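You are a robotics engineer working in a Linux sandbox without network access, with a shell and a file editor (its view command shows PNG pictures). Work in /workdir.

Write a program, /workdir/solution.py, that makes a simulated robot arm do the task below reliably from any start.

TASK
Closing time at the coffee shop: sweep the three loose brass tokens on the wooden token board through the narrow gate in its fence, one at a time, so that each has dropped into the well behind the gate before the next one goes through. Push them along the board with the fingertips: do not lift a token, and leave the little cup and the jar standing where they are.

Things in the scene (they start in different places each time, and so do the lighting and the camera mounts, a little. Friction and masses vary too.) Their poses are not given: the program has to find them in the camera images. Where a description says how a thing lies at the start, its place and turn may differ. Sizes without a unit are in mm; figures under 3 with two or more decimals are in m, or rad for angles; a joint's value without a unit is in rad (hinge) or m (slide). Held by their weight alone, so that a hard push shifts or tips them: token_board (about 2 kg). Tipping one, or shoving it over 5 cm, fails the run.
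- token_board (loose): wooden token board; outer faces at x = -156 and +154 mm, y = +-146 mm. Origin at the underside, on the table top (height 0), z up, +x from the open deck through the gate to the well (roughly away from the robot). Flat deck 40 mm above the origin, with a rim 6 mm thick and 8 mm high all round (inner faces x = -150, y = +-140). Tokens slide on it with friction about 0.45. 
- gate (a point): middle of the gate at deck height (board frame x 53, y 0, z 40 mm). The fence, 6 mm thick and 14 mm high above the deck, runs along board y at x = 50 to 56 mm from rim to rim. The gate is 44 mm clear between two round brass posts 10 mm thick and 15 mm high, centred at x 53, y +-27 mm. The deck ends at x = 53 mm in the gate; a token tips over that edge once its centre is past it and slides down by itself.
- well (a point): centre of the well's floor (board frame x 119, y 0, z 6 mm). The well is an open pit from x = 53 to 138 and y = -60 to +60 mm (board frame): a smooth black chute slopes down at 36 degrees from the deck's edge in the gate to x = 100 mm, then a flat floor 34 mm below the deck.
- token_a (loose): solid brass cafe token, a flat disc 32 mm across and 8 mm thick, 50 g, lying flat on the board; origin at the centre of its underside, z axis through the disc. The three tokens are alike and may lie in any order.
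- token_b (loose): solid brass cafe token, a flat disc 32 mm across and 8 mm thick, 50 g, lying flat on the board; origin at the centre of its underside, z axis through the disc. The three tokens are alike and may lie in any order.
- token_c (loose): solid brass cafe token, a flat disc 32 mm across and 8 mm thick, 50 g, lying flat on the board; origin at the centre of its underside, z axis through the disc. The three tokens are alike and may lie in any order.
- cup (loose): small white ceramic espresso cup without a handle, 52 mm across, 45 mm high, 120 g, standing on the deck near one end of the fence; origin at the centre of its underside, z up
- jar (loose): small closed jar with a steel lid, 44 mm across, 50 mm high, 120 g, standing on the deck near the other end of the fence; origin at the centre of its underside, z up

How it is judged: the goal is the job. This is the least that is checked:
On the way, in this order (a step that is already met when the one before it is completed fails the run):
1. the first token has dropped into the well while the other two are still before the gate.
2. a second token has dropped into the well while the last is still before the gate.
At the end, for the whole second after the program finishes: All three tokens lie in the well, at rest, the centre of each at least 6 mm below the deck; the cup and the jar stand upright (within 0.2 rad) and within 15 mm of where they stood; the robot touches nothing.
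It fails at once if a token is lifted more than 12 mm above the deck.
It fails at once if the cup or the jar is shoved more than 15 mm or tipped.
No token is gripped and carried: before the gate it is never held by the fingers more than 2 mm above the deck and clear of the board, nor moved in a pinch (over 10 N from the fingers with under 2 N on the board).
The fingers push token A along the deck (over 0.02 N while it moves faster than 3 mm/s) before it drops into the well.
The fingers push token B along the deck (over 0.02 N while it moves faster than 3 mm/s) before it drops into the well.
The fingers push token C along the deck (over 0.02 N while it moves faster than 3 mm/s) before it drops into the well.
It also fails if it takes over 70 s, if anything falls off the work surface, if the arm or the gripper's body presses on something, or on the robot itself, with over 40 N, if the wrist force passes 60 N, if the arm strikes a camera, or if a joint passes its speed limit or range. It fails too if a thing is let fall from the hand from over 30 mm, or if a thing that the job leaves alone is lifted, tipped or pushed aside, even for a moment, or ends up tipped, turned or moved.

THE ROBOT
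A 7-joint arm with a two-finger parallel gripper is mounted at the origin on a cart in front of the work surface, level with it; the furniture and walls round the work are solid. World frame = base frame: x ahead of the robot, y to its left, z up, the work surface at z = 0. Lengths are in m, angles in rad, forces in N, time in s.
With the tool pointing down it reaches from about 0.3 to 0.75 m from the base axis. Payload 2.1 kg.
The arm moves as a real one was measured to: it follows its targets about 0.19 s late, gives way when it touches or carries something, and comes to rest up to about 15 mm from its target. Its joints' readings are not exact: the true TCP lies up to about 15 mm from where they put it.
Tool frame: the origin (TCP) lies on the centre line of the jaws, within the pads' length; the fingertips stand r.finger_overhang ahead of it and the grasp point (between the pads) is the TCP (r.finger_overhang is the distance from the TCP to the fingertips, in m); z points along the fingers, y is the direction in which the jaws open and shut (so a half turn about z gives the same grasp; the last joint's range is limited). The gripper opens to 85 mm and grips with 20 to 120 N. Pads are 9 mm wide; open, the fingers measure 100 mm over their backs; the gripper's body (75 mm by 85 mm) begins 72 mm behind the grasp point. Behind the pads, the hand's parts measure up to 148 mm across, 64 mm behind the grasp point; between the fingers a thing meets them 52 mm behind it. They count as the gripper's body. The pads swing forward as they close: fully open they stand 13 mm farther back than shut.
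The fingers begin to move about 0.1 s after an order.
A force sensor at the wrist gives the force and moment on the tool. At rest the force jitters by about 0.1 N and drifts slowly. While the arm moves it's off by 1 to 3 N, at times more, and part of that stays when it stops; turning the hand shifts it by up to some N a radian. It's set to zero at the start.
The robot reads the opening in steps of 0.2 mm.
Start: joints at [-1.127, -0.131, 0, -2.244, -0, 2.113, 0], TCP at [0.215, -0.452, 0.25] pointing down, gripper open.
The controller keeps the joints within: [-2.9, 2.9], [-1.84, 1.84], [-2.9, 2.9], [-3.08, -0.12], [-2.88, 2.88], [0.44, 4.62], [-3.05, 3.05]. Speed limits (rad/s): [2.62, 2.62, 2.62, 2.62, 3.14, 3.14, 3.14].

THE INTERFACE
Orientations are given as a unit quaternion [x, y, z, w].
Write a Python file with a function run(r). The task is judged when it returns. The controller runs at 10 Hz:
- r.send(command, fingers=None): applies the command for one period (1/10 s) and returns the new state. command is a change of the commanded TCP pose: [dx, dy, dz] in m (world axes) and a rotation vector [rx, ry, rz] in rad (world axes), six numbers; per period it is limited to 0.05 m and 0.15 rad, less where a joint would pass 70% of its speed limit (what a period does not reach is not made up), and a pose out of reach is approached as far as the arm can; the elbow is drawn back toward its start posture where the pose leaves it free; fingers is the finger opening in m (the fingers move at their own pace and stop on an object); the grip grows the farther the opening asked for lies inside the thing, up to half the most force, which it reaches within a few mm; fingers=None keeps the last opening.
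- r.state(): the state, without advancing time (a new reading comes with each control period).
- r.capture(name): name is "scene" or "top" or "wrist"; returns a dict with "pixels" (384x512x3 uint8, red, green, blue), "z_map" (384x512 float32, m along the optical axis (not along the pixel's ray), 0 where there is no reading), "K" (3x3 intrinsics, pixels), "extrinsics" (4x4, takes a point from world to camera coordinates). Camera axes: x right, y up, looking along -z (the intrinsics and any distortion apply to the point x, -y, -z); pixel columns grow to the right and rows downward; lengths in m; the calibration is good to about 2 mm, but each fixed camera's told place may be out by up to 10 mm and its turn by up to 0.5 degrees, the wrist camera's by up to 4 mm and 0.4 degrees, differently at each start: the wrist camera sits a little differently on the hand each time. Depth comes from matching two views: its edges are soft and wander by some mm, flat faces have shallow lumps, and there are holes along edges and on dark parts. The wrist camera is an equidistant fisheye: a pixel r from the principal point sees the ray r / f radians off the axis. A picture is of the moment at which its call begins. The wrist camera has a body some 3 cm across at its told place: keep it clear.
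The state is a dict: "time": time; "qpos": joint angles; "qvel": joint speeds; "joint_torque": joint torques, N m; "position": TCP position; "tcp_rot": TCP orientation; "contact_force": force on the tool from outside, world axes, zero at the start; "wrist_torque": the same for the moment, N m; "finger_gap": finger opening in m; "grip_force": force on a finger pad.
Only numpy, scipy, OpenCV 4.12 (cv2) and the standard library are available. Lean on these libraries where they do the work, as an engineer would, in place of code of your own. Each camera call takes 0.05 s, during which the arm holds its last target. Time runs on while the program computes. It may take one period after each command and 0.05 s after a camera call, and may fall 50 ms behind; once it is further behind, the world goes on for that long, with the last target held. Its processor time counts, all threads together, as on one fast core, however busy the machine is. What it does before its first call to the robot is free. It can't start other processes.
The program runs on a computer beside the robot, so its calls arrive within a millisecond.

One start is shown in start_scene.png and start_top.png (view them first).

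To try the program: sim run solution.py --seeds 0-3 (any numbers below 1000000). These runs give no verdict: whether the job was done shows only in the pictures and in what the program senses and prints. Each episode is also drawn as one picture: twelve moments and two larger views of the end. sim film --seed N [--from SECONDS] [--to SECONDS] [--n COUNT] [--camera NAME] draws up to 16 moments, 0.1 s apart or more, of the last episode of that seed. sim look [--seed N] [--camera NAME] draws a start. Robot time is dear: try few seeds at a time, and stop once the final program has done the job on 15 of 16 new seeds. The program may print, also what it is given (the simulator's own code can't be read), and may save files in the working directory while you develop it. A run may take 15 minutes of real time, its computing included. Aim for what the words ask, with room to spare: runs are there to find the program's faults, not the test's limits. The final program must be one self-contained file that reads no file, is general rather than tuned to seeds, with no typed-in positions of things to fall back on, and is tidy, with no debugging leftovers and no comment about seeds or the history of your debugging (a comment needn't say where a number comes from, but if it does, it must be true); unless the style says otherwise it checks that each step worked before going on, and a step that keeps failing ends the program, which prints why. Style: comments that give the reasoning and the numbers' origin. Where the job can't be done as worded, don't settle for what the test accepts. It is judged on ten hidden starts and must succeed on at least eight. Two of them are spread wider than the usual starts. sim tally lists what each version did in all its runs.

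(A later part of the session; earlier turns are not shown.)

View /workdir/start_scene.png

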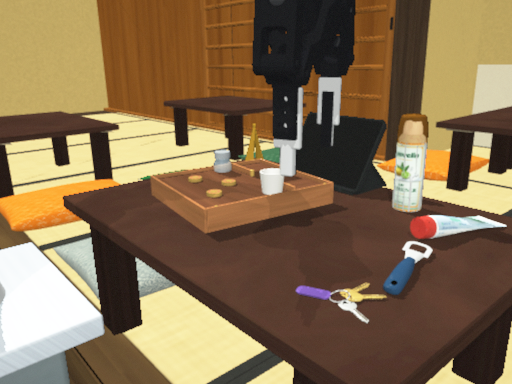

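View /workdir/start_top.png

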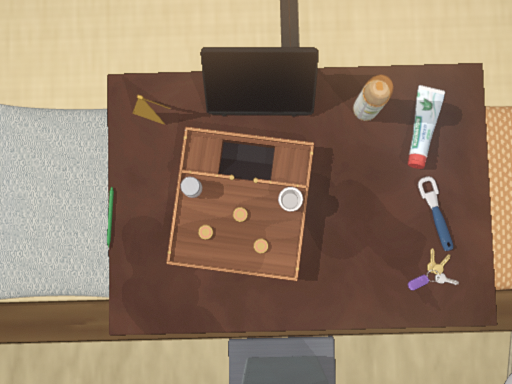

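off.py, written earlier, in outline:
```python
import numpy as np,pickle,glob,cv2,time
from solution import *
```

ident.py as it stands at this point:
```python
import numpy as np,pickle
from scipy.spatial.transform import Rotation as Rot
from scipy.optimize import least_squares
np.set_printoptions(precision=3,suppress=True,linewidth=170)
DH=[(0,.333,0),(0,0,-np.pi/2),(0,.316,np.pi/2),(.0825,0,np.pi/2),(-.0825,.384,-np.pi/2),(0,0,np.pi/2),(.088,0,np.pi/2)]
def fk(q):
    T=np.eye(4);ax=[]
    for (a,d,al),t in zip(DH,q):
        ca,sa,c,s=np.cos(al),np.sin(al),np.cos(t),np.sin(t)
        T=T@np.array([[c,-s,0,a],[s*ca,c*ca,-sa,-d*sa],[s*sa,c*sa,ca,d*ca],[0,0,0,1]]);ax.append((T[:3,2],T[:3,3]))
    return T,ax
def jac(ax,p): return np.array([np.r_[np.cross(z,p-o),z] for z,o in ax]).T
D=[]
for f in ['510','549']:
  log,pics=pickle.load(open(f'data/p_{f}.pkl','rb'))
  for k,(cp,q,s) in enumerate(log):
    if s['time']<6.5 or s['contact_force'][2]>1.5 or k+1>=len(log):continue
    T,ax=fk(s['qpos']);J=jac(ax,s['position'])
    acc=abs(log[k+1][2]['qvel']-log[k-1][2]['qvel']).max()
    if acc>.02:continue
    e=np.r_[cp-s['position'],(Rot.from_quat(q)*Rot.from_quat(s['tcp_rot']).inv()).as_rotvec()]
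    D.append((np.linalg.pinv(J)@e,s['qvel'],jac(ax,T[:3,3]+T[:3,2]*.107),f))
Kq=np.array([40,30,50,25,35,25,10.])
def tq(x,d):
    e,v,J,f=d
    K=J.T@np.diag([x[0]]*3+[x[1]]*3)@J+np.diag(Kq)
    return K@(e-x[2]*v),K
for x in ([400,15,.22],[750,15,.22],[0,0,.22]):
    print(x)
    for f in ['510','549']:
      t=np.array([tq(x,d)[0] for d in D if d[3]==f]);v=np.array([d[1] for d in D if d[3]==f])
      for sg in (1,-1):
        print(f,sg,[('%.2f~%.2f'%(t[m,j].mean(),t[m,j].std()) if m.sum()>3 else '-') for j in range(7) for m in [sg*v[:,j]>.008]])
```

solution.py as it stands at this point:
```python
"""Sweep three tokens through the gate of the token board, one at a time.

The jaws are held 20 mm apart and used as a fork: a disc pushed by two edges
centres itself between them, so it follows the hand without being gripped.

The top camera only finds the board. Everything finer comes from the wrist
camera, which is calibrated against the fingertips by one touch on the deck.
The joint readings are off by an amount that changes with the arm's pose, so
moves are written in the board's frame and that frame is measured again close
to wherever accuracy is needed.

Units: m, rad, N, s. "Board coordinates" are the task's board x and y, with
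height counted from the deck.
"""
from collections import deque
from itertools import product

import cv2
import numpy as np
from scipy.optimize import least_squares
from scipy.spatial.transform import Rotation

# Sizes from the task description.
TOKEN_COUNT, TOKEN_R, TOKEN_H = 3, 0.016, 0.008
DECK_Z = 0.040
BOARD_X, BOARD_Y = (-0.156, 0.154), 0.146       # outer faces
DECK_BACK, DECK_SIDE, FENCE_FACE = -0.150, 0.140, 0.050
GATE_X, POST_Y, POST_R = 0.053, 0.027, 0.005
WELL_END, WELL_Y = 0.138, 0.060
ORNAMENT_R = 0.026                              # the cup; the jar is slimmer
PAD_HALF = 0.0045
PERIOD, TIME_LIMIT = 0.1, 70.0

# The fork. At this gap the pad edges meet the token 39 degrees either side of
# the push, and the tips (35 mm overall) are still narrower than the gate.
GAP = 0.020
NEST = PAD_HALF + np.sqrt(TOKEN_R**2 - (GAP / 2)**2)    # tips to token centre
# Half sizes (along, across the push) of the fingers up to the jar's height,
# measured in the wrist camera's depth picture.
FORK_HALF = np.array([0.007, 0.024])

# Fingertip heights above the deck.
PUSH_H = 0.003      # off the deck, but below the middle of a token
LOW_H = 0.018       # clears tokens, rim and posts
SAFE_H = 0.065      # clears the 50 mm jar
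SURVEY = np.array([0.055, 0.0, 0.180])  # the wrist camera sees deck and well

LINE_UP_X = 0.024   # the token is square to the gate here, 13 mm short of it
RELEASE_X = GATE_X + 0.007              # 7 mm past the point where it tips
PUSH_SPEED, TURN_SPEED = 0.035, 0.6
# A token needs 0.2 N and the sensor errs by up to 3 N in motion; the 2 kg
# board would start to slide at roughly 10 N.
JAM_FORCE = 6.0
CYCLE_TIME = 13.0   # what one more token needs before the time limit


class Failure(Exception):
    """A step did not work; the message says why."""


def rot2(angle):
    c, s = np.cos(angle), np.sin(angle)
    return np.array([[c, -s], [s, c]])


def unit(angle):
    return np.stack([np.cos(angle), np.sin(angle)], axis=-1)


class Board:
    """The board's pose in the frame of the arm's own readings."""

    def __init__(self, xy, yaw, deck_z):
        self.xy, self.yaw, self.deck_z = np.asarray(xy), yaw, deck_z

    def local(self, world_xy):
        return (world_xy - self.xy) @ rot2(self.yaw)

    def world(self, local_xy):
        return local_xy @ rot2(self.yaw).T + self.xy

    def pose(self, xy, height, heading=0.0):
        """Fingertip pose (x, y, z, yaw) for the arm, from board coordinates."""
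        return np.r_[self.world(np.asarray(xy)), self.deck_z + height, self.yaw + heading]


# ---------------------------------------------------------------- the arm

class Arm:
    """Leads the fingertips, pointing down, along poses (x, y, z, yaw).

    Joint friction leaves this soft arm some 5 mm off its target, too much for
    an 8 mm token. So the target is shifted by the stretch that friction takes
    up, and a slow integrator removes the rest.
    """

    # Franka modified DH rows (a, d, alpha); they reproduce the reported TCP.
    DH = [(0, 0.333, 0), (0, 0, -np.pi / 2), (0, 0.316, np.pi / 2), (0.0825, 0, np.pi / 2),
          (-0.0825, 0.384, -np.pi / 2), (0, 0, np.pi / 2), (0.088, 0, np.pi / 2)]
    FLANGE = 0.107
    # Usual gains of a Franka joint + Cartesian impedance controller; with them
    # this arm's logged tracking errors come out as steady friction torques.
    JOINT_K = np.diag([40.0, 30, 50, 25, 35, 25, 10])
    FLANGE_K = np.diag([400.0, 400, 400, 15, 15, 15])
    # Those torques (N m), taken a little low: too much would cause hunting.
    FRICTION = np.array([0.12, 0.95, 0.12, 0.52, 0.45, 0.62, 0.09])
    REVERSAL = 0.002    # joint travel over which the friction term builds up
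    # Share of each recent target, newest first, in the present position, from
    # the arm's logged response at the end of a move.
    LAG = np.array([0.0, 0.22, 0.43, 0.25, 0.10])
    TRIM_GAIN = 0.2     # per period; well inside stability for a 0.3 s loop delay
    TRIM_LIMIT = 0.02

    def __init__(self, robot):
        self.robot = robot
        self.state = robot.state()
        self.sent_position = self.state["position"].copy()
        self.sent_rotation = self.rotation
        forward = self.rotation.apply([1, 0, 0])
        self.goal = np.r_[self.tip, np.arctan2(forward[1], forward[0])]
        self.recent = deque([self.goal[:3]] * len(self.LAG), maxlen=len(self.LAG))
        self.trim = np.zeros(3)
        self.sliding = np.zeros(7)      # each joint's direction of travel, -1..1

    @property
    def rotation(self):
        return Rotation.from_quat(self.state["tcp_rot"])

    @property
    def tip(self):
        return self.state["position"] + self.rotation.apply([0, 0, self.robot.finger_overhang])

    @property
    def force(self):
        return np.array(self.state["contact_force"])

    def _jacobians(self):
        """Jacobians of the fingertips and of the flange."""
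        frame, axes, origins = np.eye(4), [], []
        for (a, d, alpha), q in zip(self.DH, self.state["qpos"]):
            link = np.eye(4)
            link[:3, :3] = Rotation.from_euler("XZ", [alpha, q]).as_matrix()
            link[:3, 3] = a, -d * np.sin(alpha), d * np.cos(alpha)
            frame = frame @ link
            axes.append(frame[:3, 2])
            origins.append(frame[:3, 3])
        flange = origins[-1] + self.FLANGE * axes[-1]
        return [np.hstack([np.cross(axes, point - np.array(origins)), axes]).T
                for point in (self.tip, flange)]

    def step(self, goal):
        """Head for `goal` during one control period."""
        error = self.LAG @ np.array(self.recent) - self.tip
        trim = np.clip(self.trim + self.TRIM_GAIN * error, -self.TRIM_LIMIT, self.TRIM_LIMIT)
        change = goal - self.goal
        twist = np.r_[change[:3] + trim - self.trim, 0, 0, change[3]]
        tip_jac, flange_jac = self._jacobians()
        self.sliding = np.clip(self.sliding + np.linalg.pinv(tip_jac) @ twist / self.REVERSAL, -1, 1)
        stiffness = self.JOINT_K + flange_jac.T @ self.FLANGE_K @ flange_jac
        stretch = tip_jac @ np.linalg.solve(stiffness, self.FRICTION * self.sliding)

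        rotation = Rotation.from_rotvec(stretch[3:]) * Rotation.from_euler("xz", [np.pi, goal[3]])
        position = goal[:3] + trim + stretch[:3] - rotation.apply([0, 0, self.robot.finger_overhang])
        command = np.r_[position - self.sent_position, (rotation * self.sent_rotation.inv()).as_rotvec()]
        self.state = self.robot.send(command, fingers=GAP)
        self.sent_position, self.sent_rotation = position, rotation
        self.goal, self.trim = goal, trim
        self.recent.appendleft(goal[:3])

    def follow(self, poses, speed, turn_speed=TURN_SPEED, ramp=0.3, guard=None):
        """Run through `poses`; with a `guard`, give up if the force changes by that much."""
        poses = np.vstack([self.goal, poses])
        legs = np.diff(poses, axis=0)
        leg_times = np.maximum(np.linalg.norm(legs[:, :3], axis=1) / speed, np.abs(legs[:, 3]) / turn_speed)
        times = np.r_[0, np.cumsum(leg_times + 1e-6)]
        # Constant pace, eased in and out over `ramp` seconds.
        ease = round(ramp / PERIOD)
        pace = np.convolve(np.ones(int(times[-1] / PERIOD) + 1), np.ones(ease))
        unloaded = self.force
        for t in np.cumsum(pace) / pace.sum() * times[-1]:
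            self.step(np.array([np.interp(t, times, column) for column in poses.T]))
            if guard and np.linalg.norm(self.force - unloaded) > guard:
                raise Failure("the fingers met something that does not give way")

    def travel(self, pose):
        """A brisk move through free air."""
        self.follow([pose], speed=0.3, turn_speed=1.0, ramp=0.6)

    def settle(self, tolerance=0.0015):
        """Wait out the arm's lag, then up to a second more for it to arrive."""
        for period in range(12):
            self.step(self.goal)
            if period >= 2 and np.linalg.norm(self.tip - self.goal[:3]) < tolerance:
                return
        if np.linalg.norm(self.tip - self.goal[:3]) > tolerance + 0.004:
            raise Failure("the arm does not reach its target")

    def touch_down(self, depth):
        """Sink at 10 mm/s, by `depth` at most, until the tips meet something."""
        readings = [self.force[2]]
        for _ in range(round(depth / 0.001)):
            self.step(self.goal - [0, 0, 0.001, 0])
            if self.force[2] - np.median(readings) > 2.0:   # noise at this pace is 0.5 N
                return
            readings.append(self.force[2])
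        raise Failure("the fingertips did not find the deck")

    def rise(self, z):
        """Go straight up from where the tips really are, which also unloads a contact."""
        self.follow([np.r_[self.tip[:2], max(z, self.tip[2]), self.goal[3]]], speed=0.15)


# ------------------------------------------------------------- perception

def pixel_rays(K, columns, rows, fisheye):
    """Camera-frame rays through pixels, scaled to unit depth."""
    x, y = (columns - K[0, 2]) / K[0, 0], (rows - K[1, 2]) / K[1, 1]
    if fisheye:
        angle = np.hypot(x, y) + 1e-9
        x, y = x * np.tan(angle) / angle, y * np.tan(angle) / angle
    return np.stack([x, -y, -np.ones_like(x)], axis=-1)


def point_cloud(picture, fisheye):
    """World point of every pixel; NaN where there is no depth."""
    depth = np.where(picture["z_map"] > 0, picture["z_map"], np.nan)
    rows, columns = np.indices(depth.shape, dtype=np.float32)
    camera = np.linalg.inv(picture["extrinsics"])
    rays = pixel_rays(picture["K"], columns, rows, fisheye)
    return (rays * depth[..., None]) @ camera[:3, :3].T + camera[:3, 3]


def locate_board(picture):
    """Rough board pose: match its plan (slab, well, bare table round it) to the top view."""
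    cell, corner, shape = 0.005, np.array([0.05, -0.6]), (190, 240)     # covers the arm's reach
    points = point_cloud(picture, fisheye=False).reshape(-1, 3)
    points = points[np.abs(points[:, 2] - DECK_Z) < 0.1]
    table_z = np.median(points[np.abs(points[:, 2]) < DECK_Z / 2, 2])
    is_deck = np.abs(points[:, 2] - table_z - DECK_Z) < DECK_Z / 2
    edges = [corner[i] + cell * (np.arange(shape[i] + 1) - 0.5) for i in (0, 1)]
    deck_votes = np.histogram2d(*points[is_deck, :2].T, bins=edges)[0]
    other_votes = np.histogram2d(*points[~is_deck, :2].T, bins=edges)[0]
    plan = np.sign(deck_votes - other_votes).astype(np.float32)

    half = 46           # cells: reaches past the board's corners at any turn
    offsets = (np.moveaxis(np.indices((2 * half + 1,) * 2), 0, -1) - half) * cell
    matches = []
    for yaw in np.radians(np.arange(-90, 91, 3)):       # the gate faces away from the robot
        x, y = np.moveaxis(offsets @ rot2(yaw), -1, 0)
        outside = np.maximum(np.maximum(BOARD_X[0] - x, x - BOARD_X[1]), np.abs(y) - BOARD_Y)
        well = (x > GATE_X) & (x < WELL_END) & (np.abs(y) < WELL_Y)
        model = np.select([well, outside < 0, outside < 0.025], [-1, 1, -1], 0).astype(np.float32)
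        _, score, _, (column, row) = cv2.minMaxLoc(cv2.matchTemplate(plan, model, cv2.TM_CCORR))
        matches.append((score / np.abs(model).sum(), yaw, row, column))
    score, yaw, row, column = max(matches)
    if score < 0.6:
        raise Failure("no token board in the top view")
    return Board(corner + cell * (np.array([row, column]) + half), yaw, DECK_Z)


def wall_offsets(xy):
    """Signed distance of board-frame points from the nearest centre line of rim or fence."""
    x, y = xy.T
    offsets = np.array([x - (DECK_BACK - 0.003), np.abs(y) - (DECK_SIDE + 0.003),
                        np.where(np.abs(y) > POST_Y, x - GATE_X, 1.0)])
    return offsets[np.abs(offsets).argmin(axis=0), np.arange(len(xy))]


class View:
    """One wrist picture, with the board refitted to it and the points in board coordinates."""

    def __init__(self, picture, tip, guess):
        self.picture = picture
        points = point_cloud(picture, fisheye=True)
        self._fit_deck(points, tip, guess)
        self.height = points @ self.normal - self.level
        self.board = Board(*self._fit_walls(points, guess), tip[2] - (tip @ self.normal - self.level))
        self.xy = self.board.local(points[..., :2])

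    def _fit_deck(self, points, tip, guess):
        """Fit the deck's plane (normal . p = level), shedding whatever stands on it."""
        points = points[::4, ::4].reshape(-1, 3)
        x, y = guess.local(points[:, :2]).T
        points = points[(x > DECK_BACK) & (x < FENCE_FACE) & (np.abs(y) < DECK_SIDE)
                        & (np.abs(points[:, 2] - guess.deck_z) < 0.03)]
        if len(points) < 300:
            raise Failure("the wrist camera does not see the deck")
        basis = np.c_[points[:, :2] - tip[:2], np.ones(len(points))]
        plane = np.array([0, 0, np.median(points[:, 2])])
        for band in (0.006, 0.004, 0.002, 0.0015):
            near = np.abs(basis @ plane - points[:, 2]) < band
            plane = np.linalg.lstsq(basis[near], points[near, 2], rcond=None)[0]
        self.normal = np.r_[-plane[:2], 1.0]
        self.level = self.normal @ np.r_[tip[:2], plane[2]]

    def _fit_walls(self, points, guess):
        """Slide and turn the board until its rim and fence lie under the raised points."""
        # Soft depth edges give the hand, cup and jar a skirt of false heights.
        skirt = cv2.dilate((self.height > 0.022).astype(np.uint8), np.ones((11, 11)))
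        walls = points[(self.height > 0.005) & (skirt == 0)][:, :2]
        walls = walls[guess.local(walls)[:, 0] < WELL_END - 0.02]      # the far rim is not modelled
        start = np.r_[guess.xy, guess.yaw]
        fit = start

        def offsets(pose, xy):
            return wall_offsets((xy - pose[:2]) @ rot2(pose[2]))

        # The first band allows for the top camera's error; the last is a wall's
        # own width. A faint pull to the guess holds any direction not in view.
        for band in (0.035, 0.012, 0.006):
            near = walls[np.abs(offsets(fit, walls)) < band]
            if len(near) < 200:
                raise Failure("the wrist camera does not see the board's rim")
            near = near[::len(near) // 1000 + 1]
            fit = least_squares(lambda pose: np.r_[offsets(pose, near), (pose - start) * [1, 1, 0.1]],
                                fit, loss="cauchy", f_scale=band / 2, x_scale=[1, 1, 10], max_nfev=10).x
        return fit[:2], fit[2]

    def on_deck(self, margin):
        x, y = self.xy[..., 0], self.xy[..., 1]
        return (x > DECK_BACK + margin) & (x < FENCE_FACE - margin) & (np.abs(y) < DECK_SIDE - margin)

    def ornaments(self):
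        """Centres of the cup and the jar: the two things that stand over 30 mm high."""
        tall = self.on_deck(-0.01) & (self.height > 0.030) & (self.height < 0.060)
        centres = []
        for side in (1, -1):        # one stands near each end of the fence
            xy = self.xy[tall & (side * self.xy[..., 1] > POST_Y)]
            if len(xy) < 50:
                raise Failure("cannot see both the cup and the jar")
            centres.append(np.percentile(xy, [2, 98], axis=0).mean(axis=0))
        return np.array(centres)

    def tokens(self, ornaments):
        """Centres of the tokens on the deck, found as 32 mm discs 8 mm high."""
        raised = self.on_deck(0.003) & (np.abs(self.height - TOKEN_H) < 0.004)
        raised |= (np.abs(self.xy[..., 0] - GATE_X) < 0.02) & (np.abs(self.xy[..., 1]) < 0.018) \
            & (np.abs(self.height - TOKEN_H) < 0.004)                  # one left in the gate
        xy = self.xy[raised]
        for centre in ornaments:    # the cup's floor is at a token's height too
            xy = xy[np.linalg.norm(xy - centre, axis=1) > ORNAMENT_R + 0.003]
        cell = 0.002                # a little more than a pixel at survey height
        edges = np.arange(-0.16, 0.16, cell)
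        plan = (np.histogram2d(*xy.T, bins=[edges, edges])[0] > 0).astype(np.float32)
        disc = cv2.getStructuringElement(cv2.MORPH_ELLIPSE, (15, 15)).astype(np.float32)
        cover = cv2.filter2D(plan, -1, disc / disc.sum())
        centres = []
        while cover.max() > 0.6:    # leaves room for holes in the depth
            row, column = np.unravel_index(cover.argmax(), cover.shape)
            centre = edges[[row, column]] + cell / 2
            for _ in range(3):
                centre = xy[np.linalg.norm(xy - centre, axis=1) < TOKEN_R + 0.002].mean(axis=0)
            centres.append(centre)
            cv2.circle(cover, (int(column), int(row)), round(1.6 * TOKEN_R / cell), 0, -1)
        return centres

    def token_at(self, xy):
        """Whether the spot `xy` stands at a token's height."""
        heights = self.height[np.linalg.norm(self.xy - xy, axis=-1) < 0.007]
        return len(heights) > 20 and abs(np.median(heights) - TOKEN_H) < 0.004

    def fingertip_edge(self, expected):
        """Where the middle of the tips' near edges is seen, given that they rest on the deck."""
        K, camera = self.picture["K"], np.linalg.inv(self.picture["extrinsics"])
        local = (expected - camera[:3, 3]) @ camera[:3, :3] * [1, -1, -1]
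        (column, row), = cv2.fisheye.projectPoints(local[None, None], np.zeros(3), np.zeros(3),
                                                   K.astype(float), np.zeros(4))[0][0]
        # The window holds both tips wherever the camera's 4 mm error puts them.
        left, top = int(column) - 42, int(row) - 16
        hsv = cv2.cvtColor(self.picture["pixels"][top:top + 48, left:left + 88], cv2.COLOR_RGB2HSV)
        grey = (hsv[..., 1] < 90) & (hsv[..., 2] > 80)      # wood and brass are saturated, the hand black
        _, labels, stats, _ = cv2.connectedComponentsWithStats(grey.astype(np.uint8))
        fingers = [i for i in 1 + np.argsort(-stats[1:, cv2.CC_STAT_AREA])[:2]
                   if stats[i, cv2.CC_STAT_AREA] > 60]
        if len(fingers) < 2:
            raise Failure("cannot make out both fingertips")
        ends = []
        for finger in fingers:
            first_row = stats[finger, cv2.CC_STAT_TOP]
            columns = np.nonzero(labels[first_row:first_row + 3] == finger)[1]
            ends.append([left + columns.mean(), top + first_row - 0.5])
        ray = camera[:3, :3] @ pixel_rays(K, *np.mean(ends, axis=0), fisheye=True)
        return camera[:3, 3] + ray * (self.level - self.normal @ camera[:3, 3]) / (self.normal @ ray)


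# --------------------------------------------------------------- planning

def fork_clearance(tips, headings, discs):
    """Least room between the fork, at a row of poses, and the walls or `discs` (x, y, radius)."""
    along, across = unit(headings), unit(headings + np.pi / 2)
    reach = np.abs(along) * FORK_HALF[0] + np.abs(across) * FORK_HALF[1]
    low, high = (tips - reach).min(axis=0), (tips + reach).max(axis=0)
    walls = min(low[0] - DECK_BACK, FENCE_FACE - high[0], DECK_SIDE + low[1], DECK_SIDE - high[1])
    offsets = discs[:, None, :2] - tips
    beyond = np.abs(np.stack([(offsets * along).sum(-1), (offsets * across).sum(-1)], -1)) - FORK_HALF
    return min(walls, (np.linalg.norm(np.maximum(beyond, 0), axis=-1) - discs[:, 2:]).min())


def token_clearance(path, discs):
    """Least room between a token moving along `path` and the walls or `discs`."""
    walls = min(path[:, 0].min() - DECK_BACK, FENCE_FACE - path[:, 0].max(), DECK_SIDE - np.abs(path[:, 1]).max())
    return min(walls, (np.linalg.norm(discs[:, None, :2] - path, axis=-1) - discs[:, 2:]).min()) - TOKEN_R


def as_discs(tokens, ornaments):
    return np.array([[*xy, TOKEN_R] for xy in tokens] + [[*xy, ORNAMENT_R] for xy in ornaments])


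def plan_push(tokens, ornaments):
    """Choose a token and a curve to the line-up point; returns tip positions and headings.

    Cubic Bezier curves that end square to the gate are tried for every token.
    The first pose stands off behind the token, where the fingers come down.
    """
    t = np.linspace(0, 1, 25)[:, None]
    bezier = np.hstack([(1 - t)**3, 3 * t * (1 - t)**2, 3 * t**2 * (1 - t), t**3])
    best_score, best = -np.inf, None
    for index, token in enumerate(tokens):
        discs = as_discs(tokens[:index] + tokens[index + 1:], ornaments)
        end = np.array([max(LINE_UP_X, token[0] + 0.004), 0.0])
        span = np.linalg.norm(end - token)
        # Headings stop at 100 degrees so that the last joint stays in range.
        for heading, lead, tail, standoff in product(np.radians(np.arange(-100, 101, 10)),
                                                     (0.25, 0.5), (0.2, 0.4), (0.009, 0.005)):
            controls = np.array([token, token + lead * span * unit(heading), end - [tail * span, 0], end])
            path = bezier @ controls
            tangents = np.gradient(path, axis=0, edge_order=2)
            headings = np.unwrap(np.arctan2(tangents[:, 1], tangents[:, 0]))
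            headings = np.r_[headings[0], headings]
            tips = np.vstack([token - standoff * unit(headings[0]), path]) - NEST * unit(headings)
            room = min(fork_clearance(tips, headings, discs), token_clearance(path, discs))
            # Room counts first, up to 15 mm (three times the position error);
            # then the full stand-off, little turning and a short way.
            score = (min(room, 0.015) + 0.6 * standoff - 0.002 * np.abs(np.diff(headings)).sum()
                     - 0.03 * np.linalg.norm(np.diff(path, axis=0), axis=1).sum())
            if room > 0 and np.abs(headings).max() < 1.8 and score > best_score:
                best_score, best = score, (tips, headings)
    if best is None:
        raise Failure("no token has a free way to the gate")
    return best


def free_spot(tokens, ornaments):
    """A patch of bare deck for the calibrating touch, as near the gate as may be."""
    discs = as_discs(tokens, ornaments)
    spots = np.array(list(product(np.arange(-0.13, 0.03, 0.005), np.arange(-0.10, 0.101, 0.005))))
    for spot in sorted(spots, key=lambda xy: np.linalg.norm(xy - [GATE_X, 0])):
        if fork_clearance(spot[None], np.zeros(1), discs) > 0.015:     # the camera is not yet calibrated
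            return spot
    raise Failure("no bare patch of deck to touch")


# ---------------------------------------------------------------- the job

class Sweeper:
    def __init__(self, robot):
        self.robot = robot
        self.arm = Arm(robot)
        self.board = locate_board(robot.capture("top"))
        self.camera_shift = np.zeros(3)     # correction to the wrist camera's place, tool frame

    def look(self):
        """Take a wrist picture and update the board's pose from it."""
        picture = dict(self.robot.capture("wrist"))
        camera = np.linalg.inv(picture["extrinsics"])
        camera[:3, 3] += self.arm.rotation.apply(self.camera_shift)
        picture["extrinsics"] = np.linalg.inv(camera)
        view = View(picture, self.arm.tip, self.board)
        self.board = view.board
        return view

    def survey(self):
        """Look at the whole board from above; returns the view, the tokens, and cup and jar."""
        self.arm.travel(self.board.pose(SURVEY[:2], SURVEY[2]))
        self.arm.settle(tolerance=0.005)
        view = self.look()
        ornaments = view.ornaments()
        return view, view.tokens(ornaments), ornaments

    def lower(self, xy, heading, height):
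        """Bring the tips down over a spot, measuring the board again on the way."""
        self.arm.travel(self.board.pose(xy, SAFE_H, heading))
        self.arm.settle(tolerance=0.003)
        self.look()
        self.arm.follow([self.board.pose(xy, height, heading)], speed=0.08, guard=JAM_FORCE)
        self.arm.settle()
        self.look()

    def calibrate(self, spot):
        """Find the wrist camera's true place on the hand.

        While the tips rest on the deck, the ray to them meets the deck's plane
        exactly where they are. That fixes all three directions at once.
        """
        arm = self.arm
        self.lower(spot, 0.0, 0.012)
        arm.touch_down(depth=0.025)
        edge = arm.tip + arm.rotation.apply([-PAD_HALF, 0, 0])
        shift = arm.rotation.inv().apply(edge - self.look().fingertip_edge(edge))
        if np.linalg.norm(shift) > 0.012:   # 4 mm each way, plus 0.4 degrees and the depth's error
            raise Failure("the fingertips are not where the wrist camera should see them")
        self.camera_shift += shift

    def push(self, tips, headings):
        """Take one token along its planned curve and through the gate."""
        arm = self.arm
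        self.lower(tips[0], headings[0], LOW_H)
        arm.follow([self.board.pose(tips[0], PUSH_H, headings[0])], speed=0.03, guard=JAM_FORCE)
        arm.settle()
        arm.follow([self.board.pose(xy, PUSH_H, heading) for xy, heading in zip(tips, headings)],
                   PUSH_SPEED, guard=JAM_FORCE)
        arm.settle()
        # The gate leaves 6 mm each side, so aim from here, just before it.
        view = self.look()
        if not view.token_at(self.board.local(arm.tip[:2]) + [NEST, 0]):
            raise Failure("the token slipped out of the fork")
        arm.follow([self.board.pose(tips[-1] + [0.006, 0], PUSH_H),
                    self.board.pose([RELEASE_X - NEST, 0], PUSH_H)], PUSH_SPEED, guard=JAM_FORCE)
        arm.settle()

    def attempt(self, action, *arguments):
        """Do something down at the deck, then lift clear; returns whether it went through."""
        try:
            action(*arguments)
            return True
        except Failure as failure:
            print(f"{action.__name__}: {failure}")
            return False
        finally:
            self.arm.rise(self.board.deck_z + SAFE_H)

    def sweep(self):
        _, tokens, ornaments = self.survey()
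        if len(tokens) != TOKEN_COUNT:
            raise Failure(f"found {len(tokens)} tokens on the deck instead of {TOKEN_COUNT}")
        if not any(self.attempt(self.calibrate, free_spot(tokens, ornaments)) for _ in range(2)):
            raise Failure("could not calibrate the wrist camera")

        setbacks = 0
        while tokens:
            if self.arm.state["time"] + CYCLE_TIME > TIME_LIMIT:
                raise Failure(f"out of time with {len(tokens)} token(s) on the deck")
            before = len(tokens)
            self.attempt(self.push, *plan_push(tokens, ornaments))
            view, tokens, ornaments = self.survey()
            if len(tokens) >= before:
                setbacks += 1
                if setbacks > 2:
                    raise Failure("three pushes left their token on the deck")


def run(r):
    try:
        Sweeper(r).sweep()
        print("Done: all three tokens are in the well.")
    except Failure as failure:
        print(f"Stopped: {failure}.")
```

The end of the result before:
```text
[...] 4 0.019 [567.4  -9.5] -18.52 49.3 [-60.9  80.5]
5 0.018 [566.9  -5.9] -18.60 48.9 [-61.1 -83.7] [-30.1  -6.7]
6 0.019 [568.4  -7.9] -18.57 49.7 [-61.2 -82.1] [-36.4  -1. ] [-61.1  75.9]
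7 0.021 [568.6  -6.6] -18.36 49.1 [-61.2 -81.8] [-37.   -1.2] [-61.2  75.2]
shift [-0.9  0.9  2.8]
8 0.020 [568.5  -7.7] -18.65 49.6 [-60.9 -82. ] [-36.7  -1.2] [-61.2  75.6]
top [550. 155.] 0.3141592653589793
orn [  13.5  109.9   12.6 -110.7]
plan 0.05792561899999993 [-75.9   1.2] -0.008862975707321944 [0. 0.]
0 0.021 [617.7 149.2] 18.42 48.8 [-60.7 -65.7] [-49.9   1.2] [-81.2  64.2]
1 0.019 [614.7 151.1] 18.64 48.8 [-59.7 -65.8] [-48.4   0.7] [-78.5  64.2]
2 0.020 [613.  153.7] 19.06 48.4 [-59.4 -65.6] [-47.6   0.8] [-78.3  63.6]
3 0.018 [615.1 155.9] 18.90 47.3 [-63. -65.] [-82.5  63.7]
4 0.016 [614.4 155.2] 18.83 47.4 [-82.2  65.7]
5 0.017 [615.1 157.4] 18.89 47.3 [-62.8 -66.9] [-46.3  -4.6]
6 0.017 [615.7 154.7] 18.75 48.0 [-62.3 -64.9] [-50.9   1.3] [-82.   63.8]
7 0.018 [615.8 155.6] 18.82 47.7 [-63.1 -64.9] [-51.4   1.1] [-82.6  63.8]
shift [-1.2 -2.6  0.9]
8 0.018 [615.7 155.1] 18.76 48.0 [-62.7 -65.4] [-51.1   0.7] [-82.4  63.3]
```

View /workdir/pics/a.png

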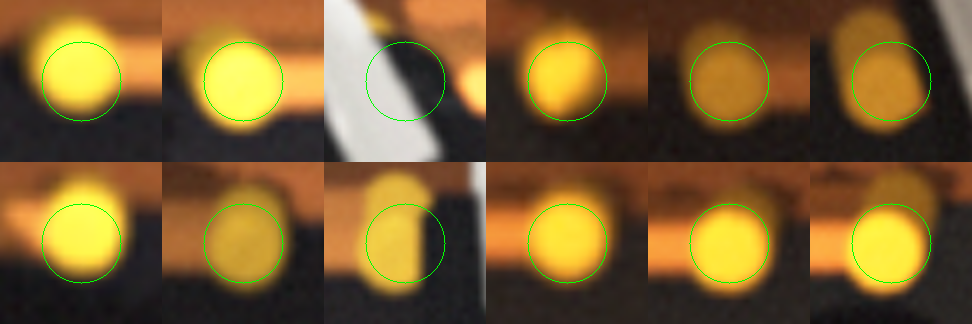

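```bash
cd /workdir; cat > off2.py <<'E'
from off import *
for f in ['510','549']:
    log,pics=pickle.load(open(f'data/p_{f}.pkl','rb'));b=locate_board(pics[0])
    for i,p in enumerate(pics[1:]):
        s=p['state'];R=Rotation.from_quat(s['tcp_rot']);tip=s['position']+R.apply([0,0,.019])
        v=View(p,tip,b);b=v.board
        x,y=v.xy[...,0],v.xy[...,1];m=(v.height>.005)&(v.height<.018)
        def g(mm,a): return np.median(a[mm])*1e3 if mm.sum()>50 else np.nan
        L=g(m&(abs(y-.143)<.009)&(x<-.03)&(x>-.13),y);Rr=g(m&(abs(y+.143)<.009)&(x<-.03)&(x>-.13),y)
        B=g(m&(abs(x+.153)<.009)&(abs(y)<.12),x);F=g(m&(abs(x-.053)<.009)&(abs(y)<.085)&(abs(y)>.04),x)
        print(f,i,np.array([L,Rr,(L-Rr)/2,B,F,F-B]))
E
python3 off2.py
cat > surr.py <<'E'
import numpy as np,sys
from solution import *
src=open('ident.py').read();exec(src[:src.index('D=[]')])
np.set_printoptions(precision=1,suppress=True,linewidth=170)
class R:
    finger_overhang=.019
    def __init__(s,fs):
        s.q=np.array([.05,.1,0,-2.37,0,2.47,.05]);s.v=np.zeros(7);s.qd=s.q.copy();s.t=0;s.p,s.R,_,_=s.kin(s.q);s.f=fs*np.array([.15,1.1,.2,.6,.6,.72,.11]);s.prev=s.qd.copy()
    def kin(s,q):
        T,ax=fk(q);p=T[:3,3]+T[:3,2]*.2794;return p,Rot.from_matrix(T[:3,:3]),jac(ax,p),jac(ax,T[:3,3]+T[:3,2]*.107)
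    def state(s):
        p,R,_,_=s.kin(s.q);return dict(time=s.t,position=p,tcp_rot=R.as_quat(),qpos=s.q.copy(),contact_force=np.zeros(3))
    def send(s,c,fingers=None):
        s.p=s.p+c[:3];s.R=Rot.from_rotvec(c[3:])*s.R;old=s.qd.copy()
        for _ in range(3):
            p,R,J,_=s.kin(s.qd);s.qd=s.qd+np.linalg.pinv(J)@np.r_[s.p-p,(s.R*R.inv()).as_rotvec()]
        Jf=s.kin(s.q)[3];K=Arm.JOINT_K+Jf.T@Arm.FLANGE_K@Jf;M=np.diag([1.5,2,1.5,1.1,.15,.15,.1]);D=K*.17
        for i in range(100):
            qd=old+(s.qd-old)*i/100
            tau=K@(qd-s.q)-D@s.v+np.array([0,1.05,0,-.35,0,-.07,0]);v=s.v+tau/np.diag(M)*1e-3
            s.v=np.sign(v)*np.maximum(abs(v)-s.f/np.diag(M)*1e-3,0);s.q=s.q+s.v*1e-3
        s.t+=.1;return s.state()
class A(Arm):
    def step(s,g):
        super().step(g);s.e.append(s.tip-s.LAG@np.array(s.recent))
for fs in (.75,1,1.3):
    a=A(R(fs));a.e=[];b=Board([.52,.03],.3,.045)
    for tok in ([-.06,.075],[-.05,0],[-.08,-.07]):
        tips,h=plan_push([np.array(tok)],np.array([[.013,.11],[.013,-.11]]))
        t0=a.state['time']
        a.travel(b.pose(SURVEY[:2],SURVEY[2]));a.settle(.005);a.travel(b.pose(tips[0],SAFE_H,h[0]));a.settle(.003)
        a.follow([b.pose(tips[0],LOW_H,h[0])],.08);a.settle();a.e=[];a.follow([b.pose(tips[0],PUSH_H,h[0])],.03);a.settle();e0=np.array(a.e);a.e=[]
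        a.follow([b.pose(x,PUSH_H,k) for x,k in zip(tips,h)],PUSH_SPEED);a.settle();a.follow([b.pose([RELEASE_X-NEST,0],PUSH_H)],PUSH_SPEED);a.settle();e=np.array(a.e)
        print(fs,round(a.state['time']-t0,1),'down',e0.min(0)*1e3,e0.max(0)*1e3,'push',e.min(0)*1e3,e.max(0)*1e3);a.rise(.11)
E
python3 surr.py
```

```text
510 0 [ 139.2 -140.3  139.7 -151.    51.2  202.1]
510 1 [ 139.3 -140.3  139.8    nan   52.6    nan]
510 2 [ 138.7 -141.4  140.1    nan   52.8    nan]
510 3 [ 138.8 -141.   139.9 -153.     nan    nan]
510 4 [ 142.4 -137.3  139.9 -153.     nan    nan]
510 5 [ 136.9 -142.9  139.9 -152.9    nan    nan]
510 6 [ 138.3 -141.6  140.  -152.8    nan    nan]
510 7 [ 137.8 -141.4  139.6 -152.9    nan    nan]
510 8 [ 138.  -141.7  139.8 -152.7    nan    nan]
549 0 [ 140.9 -141.3  141.1 -151.9   52.1  204. ]
549 1 [ 141.2 -141.3  141.2    nan   52.6    nan]
549 2 [ 140.9 -141.2  141.     nan   52.6    nan]
549 3 [ 141.1 -141.   141.  -153.     nan    nan]
549 4 [ 142.6 -140.4  141.5 -152.9    nan    nan]
549 5 [ 140.  -142.5  141.2 -153.     nan    nan]
549 6 [ 141.2 -141.1  141.2 -152.6   49.1  201.7]
549 7 [ 141.  -141.3  141.1 -152.9    nan    nan]
549 8 [ 140.9 -141.1  141.  -152.3   49.3  201.6]
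0.75 12.3 down [-0.8  0.   0.1] [0.5 0.3 1.4] push [-0.9 -1.  -0.8] [1.2 0.8 1.4]
0.75 10.4 down [-0.8  0.   0.1] [0.7 0.4 1.4] push [-0.9 -0.3 -1. ] [1.1 0.5 1.6]
0.75 12.8 down [-0.3 -0.  -0.6] [0.5 0.4 0.9] push [-0.9 -1.1 -0.8] [1.5 1.5 1.2]
1 12.2 down [-0.8 -0.   0.1] [0.6 0.3 1.4] push [-0.9 -0.7 -0.8] [1.1 0.6 1.2]
1 10.0 down [-1.2 -0.2 -0.6] [-0.4  0.1  1.1] push [-0.9 -0.3 -1. ] [2.  0.4 1.5]
1 12.0 down [-0.2 -0.2  0. ] [ 0.3 -0.   1.4] push [-0.9 -1.4 -0.8] [1.1 1.5 1.2]
1.3 12.2 down [-0.7 -0.   0.1] [0.8 0.5 1.3] push [-0.9 -0.9 -1.4] [2.  0.6 1.2]
1.3 10.1 down [-1.1 -0.3 -0.4] [-0.   0.2  1.1] push [-1.1 -0.4 -1.4] [2.5 0.5 1.5]
1.3 12.1 down [-0. -0.  0.] [0.4 0.3 1.5] push [-1.  -1.8 -0.9] [1.4 1.  1.2]
```

```bash
cd /workdir; python3 - <<'E'
s=open('solution.py').read()
s=s.replace('''    """Signed distance of board-frame points from the nearest centre line of rim or fence."""
    x, y = xy.T
    offsets = np.array([x - (DECK_BACK - 0.003), np.abs(y) - (DECK_SIDE + 0.003),''','''    """Signed distance of board-frame points from the nearest crest of rim or fence.

    Soft depth blends the rim's outer half with the table far below, so its
    crest shows only 0.5 mm beyond its inner face (measured in wrist pictures).
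    """
    x, y = xy.T
    offsets = np.array([x - (DECK_BACK - 0.0005), np.abs(y) - (DECK_SIDE + 0.0005),''')
open('solution.py','w').write(s)
E
cat > hooks.py <<'E'

import pickle as _pk
_L={'steps':[],'views':[],'push':[]}
np.set_printoptions(precision=1,suppress=True,linewidth=170)
_step=Arm.step
def step(s,g):
    _step(s,g);_L['steps'].append((s.state['time'],g,s.tip,s.LAG@np.array(s.recent),s.force,s.trim,s.state['qpos']))
Arm.step=step
_look=Sweeper.look
def look(s):
    old=s.board;v=_look(s);b=v.board
    _L['views'].append((s.arm.state['time'],v.picture,s.arm.tip,(b.xy,b.yaw,b.deck_z)))
    if VERB:print('%.1f look tip'%s.arm.state['time'],b.local(s.arm.tip[:2])*1e3,'h %.1f'%((s.arm.tip[2]-b.deck_z)*1e3),'gate moved',old.local(b.world(np.array([.053,0])))*1e3-[53,0],'dz %.1f'%((b.deck_z-old.deck_z)*1e3))
    return v
Sweeper.look=look
_sv=Sweeper.survey
def survey(s):
    v,t,o=_sv(s);x,y=v.xy[...,0],v.xy[...,1]
    px=v.picture['pixels'].astype(int);m=(x>.056)&(x<.135)&(abs(y)<.055)&(px[...,0]-px[...,2]>60)&(px[...,1]>.68*px[...,0])&(np.hypot(x-.053,abs(y)-.027)>.01)
    print('%.1f survey'%s.arm.state['time'],*[a*1e3 for a in t],'orn',o.ravel()*1e3,'well top %.1f'%(np.percentile(v.height[m],99)*1e3) if m.sum()>20 else '', 'board',s.board.xy*1e3,'%.1f'%np.degrees(s.board.yaw));return v,t,o
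Sweeper.survey=survey
_p=Sweeper.push
def push(s,tips,h,*a):
    n=len(_L['steps']);k=len(_L['views'])
    try:_p(s,tips,h,*a)
    finally:
        z0=_L['views'][min(k+1,len(_L['views'])-1)][3][2]
        S=[a for a in _L['steps'][n:] if a[3][2]<z0+.006]
        if S:
            e=np.array([a[2]-a[3] for a in S]);F=np.array([a[4] for a in S]);hh=np.array([a[2][2]-z0 for a in S[3:]])
            print('  push heading %.0f'%np.degrees(h[0]),'err',abs(e).max(0)*1e3,'h %.1f..%.1f'%(hh.min()*1e3,hh.max()*1e3),'dF',abs(F-F[0]).max(0),'end',s.board.local(s.arm.tip[:2])*1e3)
Sweeper.push=push
_c=Sweeper.calibrate
def calibrate(s,*a):
    _c(s,*a);print('  shift',s.camera_shift*1e3)
Sweeper.calibrate=calibrate
_run=run
def run(r):
    try:_run(r)
    finally:
        k=int(_L['views'][0][3][0][0]*1e4);print('log',k);_pk.dump(_L,open('data/r_%d.pkl'%k,'wb'))
E
cat > go.sh <<'E'
(cat solution.py; echo "VERB=${2:-0}"; cat hooks.py) > dev.py; sim run dev.py --seeds $1
E
sh go.sh 0-1 1
```

```text
seed 0: ran (45.85 s)
  peaks (forces smoothed over 0.04 s; joint_speed as a share of its limit): {'wrist_N': 5.33, 'joint_speed': 0.4}
  printed:
    3.1 look tip [48.3  2.6] h 168.3 gate moved [ 7.6 -6.8] dz 11.6
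    3.1 survey [-57.  -80.8] [-32.5   1. ] [-57.3  77.3] orn [  12.9  111.5   14.3 -110. ]  board [515.4   2. ] -18.9
    4.4 look tip [26.7 -4.1] h 68.0 gate moved [-2.9  3.8] dz -1.4
    5.8 look tip [26.9 -2.7] h 13.2 gate moved [-2.1  2.2] dz -0.7
    7.8 look tip [27.6 -3.1] h -3.1 gate moved [-0.4  0.7] dz -0.2
      shift [-0.8  1.   3.1]
    10.1 look tip [-59.2   0.7] h 69.2 gate moved [ 1.7 -1.1] dz -2.7
    11.5 look tip [-58.6  -0.6] h 19.4 gate moved [-0.9  1.7] dz -0.8
    15.1 look tip [7.3 2.1] h 1.7 gate moved [-0.5 -2.3] dz 0.4
      push heading -0 err [0.5 2.  1.6] h 2.1..4.6 dF [0.8 0.7 0.9] end [43.2  0.1]
    18.6 look tip [50.7  6.2] h 175.7 gate moved [ 4.1 -6.2] dz 2.7
    18.6 survey [-56.8 -79.9] [-57.7  78.1] orn [  13.2  111.7   14.6 -109.7] well top 247.2 board [514.2   1.2] -19.0
    20.9 look tip [-71.7  89.2] h 68.6 gate moved [-1.8  9.5] dz -2.1
    22.3 look tip [-74.1  95.7] h 19.3 gate moved [-0.5  2. ] dz -0.7
    28.1 look tip [8.1 5.5] h 2.7 gate moved [-1.5 -4.9] dz 0.1
      push heading -50 err [0.5 1.9 1. ] h 2.1..3.9 dF [1.5 0.7 1.1] end [43.1 -0.1]
    31.6 look tip [50.8  5.7] h 175.7 gate moved [ 4.  -6.1] dz 2.7
    31.6 survey [-57.8 -80.2] orn [  13.3  111.    13.6 -109.8] well top 137.8 board [514.5   1.4] -18.8
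    33.8 look tip [ -69.3 -101.7] h 69.8 gate moved [-4.3  2.9] dz -2.6
    35.2 look tip [ -75.  -102.3] h 19.3 gate moved [-0.9  1.8] dz -0.8
    41.0 look tip [ 5.9 -1.9] h 1.9 gate moved [1.1 1.1] dz 0.7
      push heading 50 err [0.7 2.3 1.4] h 2.5..4.4 dF [0.9 1.4 0.7] end [43.1 -0.3]
    44.5 look tip [50.9  4.9] h 175.7 gate moved [ 3.9 -5.1] dz 2.8
    44.5 survey orn [  13.5  110.3   14.2 -110.7] well top 144.3 board [514.5   2.1] -18.8
    Done: all three tokens are in the well.
    log 5154
seed 1: ran (56.4 s, 0.05 s of it while the program computed)
  peaks (forces smoothed over 0.04 s; joint_speed as a share of its limit): {'wrist_N': 4.31, 'joint_speed': 0.39}
  printed:
    4.0 look tip [48.3 22. ] h 169.6 gate moved [  8.4 -26.2] dz 8.8
    4.0 survey [-79.8  64.9] [-59.7 -66.4] [-48.4   0.9] orn [  14.2  109.2   13.8 -111.4]  board [566.3 132.2] 18.5
    5.2 look tip [25.2 -1.2] h 67.0 gate moved [-1.6  2.8] dz -0.4
    6.5 look tip [24.8 -1.7] h 12.2 gate moved [-1.   1.8] dz -0.1
    8.2 look tip [26.1 -2.5] h -1.1 gate moved [-0.2  0.9] dz -0.1
      shift [-0.9 -2.6  1. ]
    10.4 look tip [-74.1  -2. ] h 68.4 gate moved [-0.3  2.7] dz -1.6
    11.9 look tip [-75.   -0.3] h 19.1 gate moved [-0.1  1. ] dz -0.3
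    15.9 look tip [36.7  0.6] h 1.3 gate moved [-29.7  -0.3] dz 0.8
      push heading -0 err [1.4 1.1 2.6] h 1.3..6.4 dF [1.1 0.9 1. ] end [42.6  0.1]
    20.0 look tip [23.7  4.5] h 177.7 gate moved [31.  -4.6] dz 0.8
    20.0 survey [-79.2  62.4] [29.4 -1. ] [-59.4 -67.1] orn [  15.1  108.    14.  -111.4]  board [563.  135.6] 18.7
    21.3 look tip [  4.2 -10.8] h 67.9 gate moved [-0.4  0.9] dz -0.5
    22.6 look tip [  4.3 -11.8] h 17.7 gate moved [-0.6  1.8] dz -0.2
    25.1 look tip [16.9 -0.6] h 2.5 gate moved [-0.6  0.6] dz 0.0
      push heading 20 err [0.7 1.8 1.4] h 2.2..4.4 dF [0.9 0.5 0.9] end [43.2 -0.9]
    28.4 look tip [52.8  5.9] h 177.6 gate moved [ 1.9 -5.2] dz 0.9
    28.4 survey [-79.3  64.1] [-59.6 -65.8] orn [  14.6  109.    14.  -110.6] well top 242.9 board [563.8 134.2] 18.4
    30.5 look tip [-76.4 -83.6] h 67.9 gate moved [-2.9  2.7] dz -1.4
    31.9 look tip [-80.8 -83.4] h 18.4 gate moved [-0.1  1.5] dz -0.3
    37.3 look tip [ 5.8 -1.9] h 1.9 gate moved [1.  0.6] dz 0.7
      push heading 40 err [0.5 2.  1.4] h 2.4..4.5 dF [1.  1.2 0.9] end [43.1  0.8]
    41.6 look tip [52.5  4.3] h 177.5 gate moved [ 2.1 -4.9] dz 1.0
    41.6 survey [-79.9  64.5] orn [  14.1  109.2   14.  -109.8] well top 248.3 board [563.9 134.1] 18.4
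    43.8 look tip [-98.3  71.6] h 67.9 gate moved [-0.1  8.8] dz -1.8
    45.2 look tip [-100.1   79.7] h 18.6 gate moved [-0.5  1.9] dz -0.3
    51.0 look tip [36.   4.7] h 1.5 gate moved [-29.   -4.5] dz 1.0
      push heading -40 err [1.5 3.4 2.5] h 1.7..6.5 dF [0.8 0.9 1.6] end [42.5 -0.8]
    55.0 look tip [25.3  4.7] h 177.6 gate moved [29.4 -4.3] dz 0.9
    55.0 survey [32.7  0. ] orn [  15.2  107.6   14.  -112.3] well top 26.6 board [563.3 135.7] 18.6
    Stopped: no token has a free way to the gate.
    log 5662
seed 0 drawn, picture: /workdir/pics/film_12_0.png
seed 1 drawn, picture: /workdir/pics/film_12_1.png
2 run
```

View /workdir/pics/film_12_0.png

```bash
cd /workdir; cat > sh.py <<'E'
import sys,pickle,cv2,numpy as np
ims=[]
for a in sys.argv[1:]:
    k,ii=a.split(':');L=pickle.load(open(f'data/r_{k}.pkl','rb'))
    ims+=[L['views'][int(i)][1]['pixels'][...,::-1] for i in ii.split(',')]
while len(ims)%3:ims.append(ims[0]*0)
cv2.imwrite('pics/a.png',np.vstack([np.hstack(ims[i:i+3]) for i in range(0,len(ims),3)]))
E
python3 sh.py 5154:7,11,15,6,10,14 5662:6,11,15
```

View /workdir/pics/a.png

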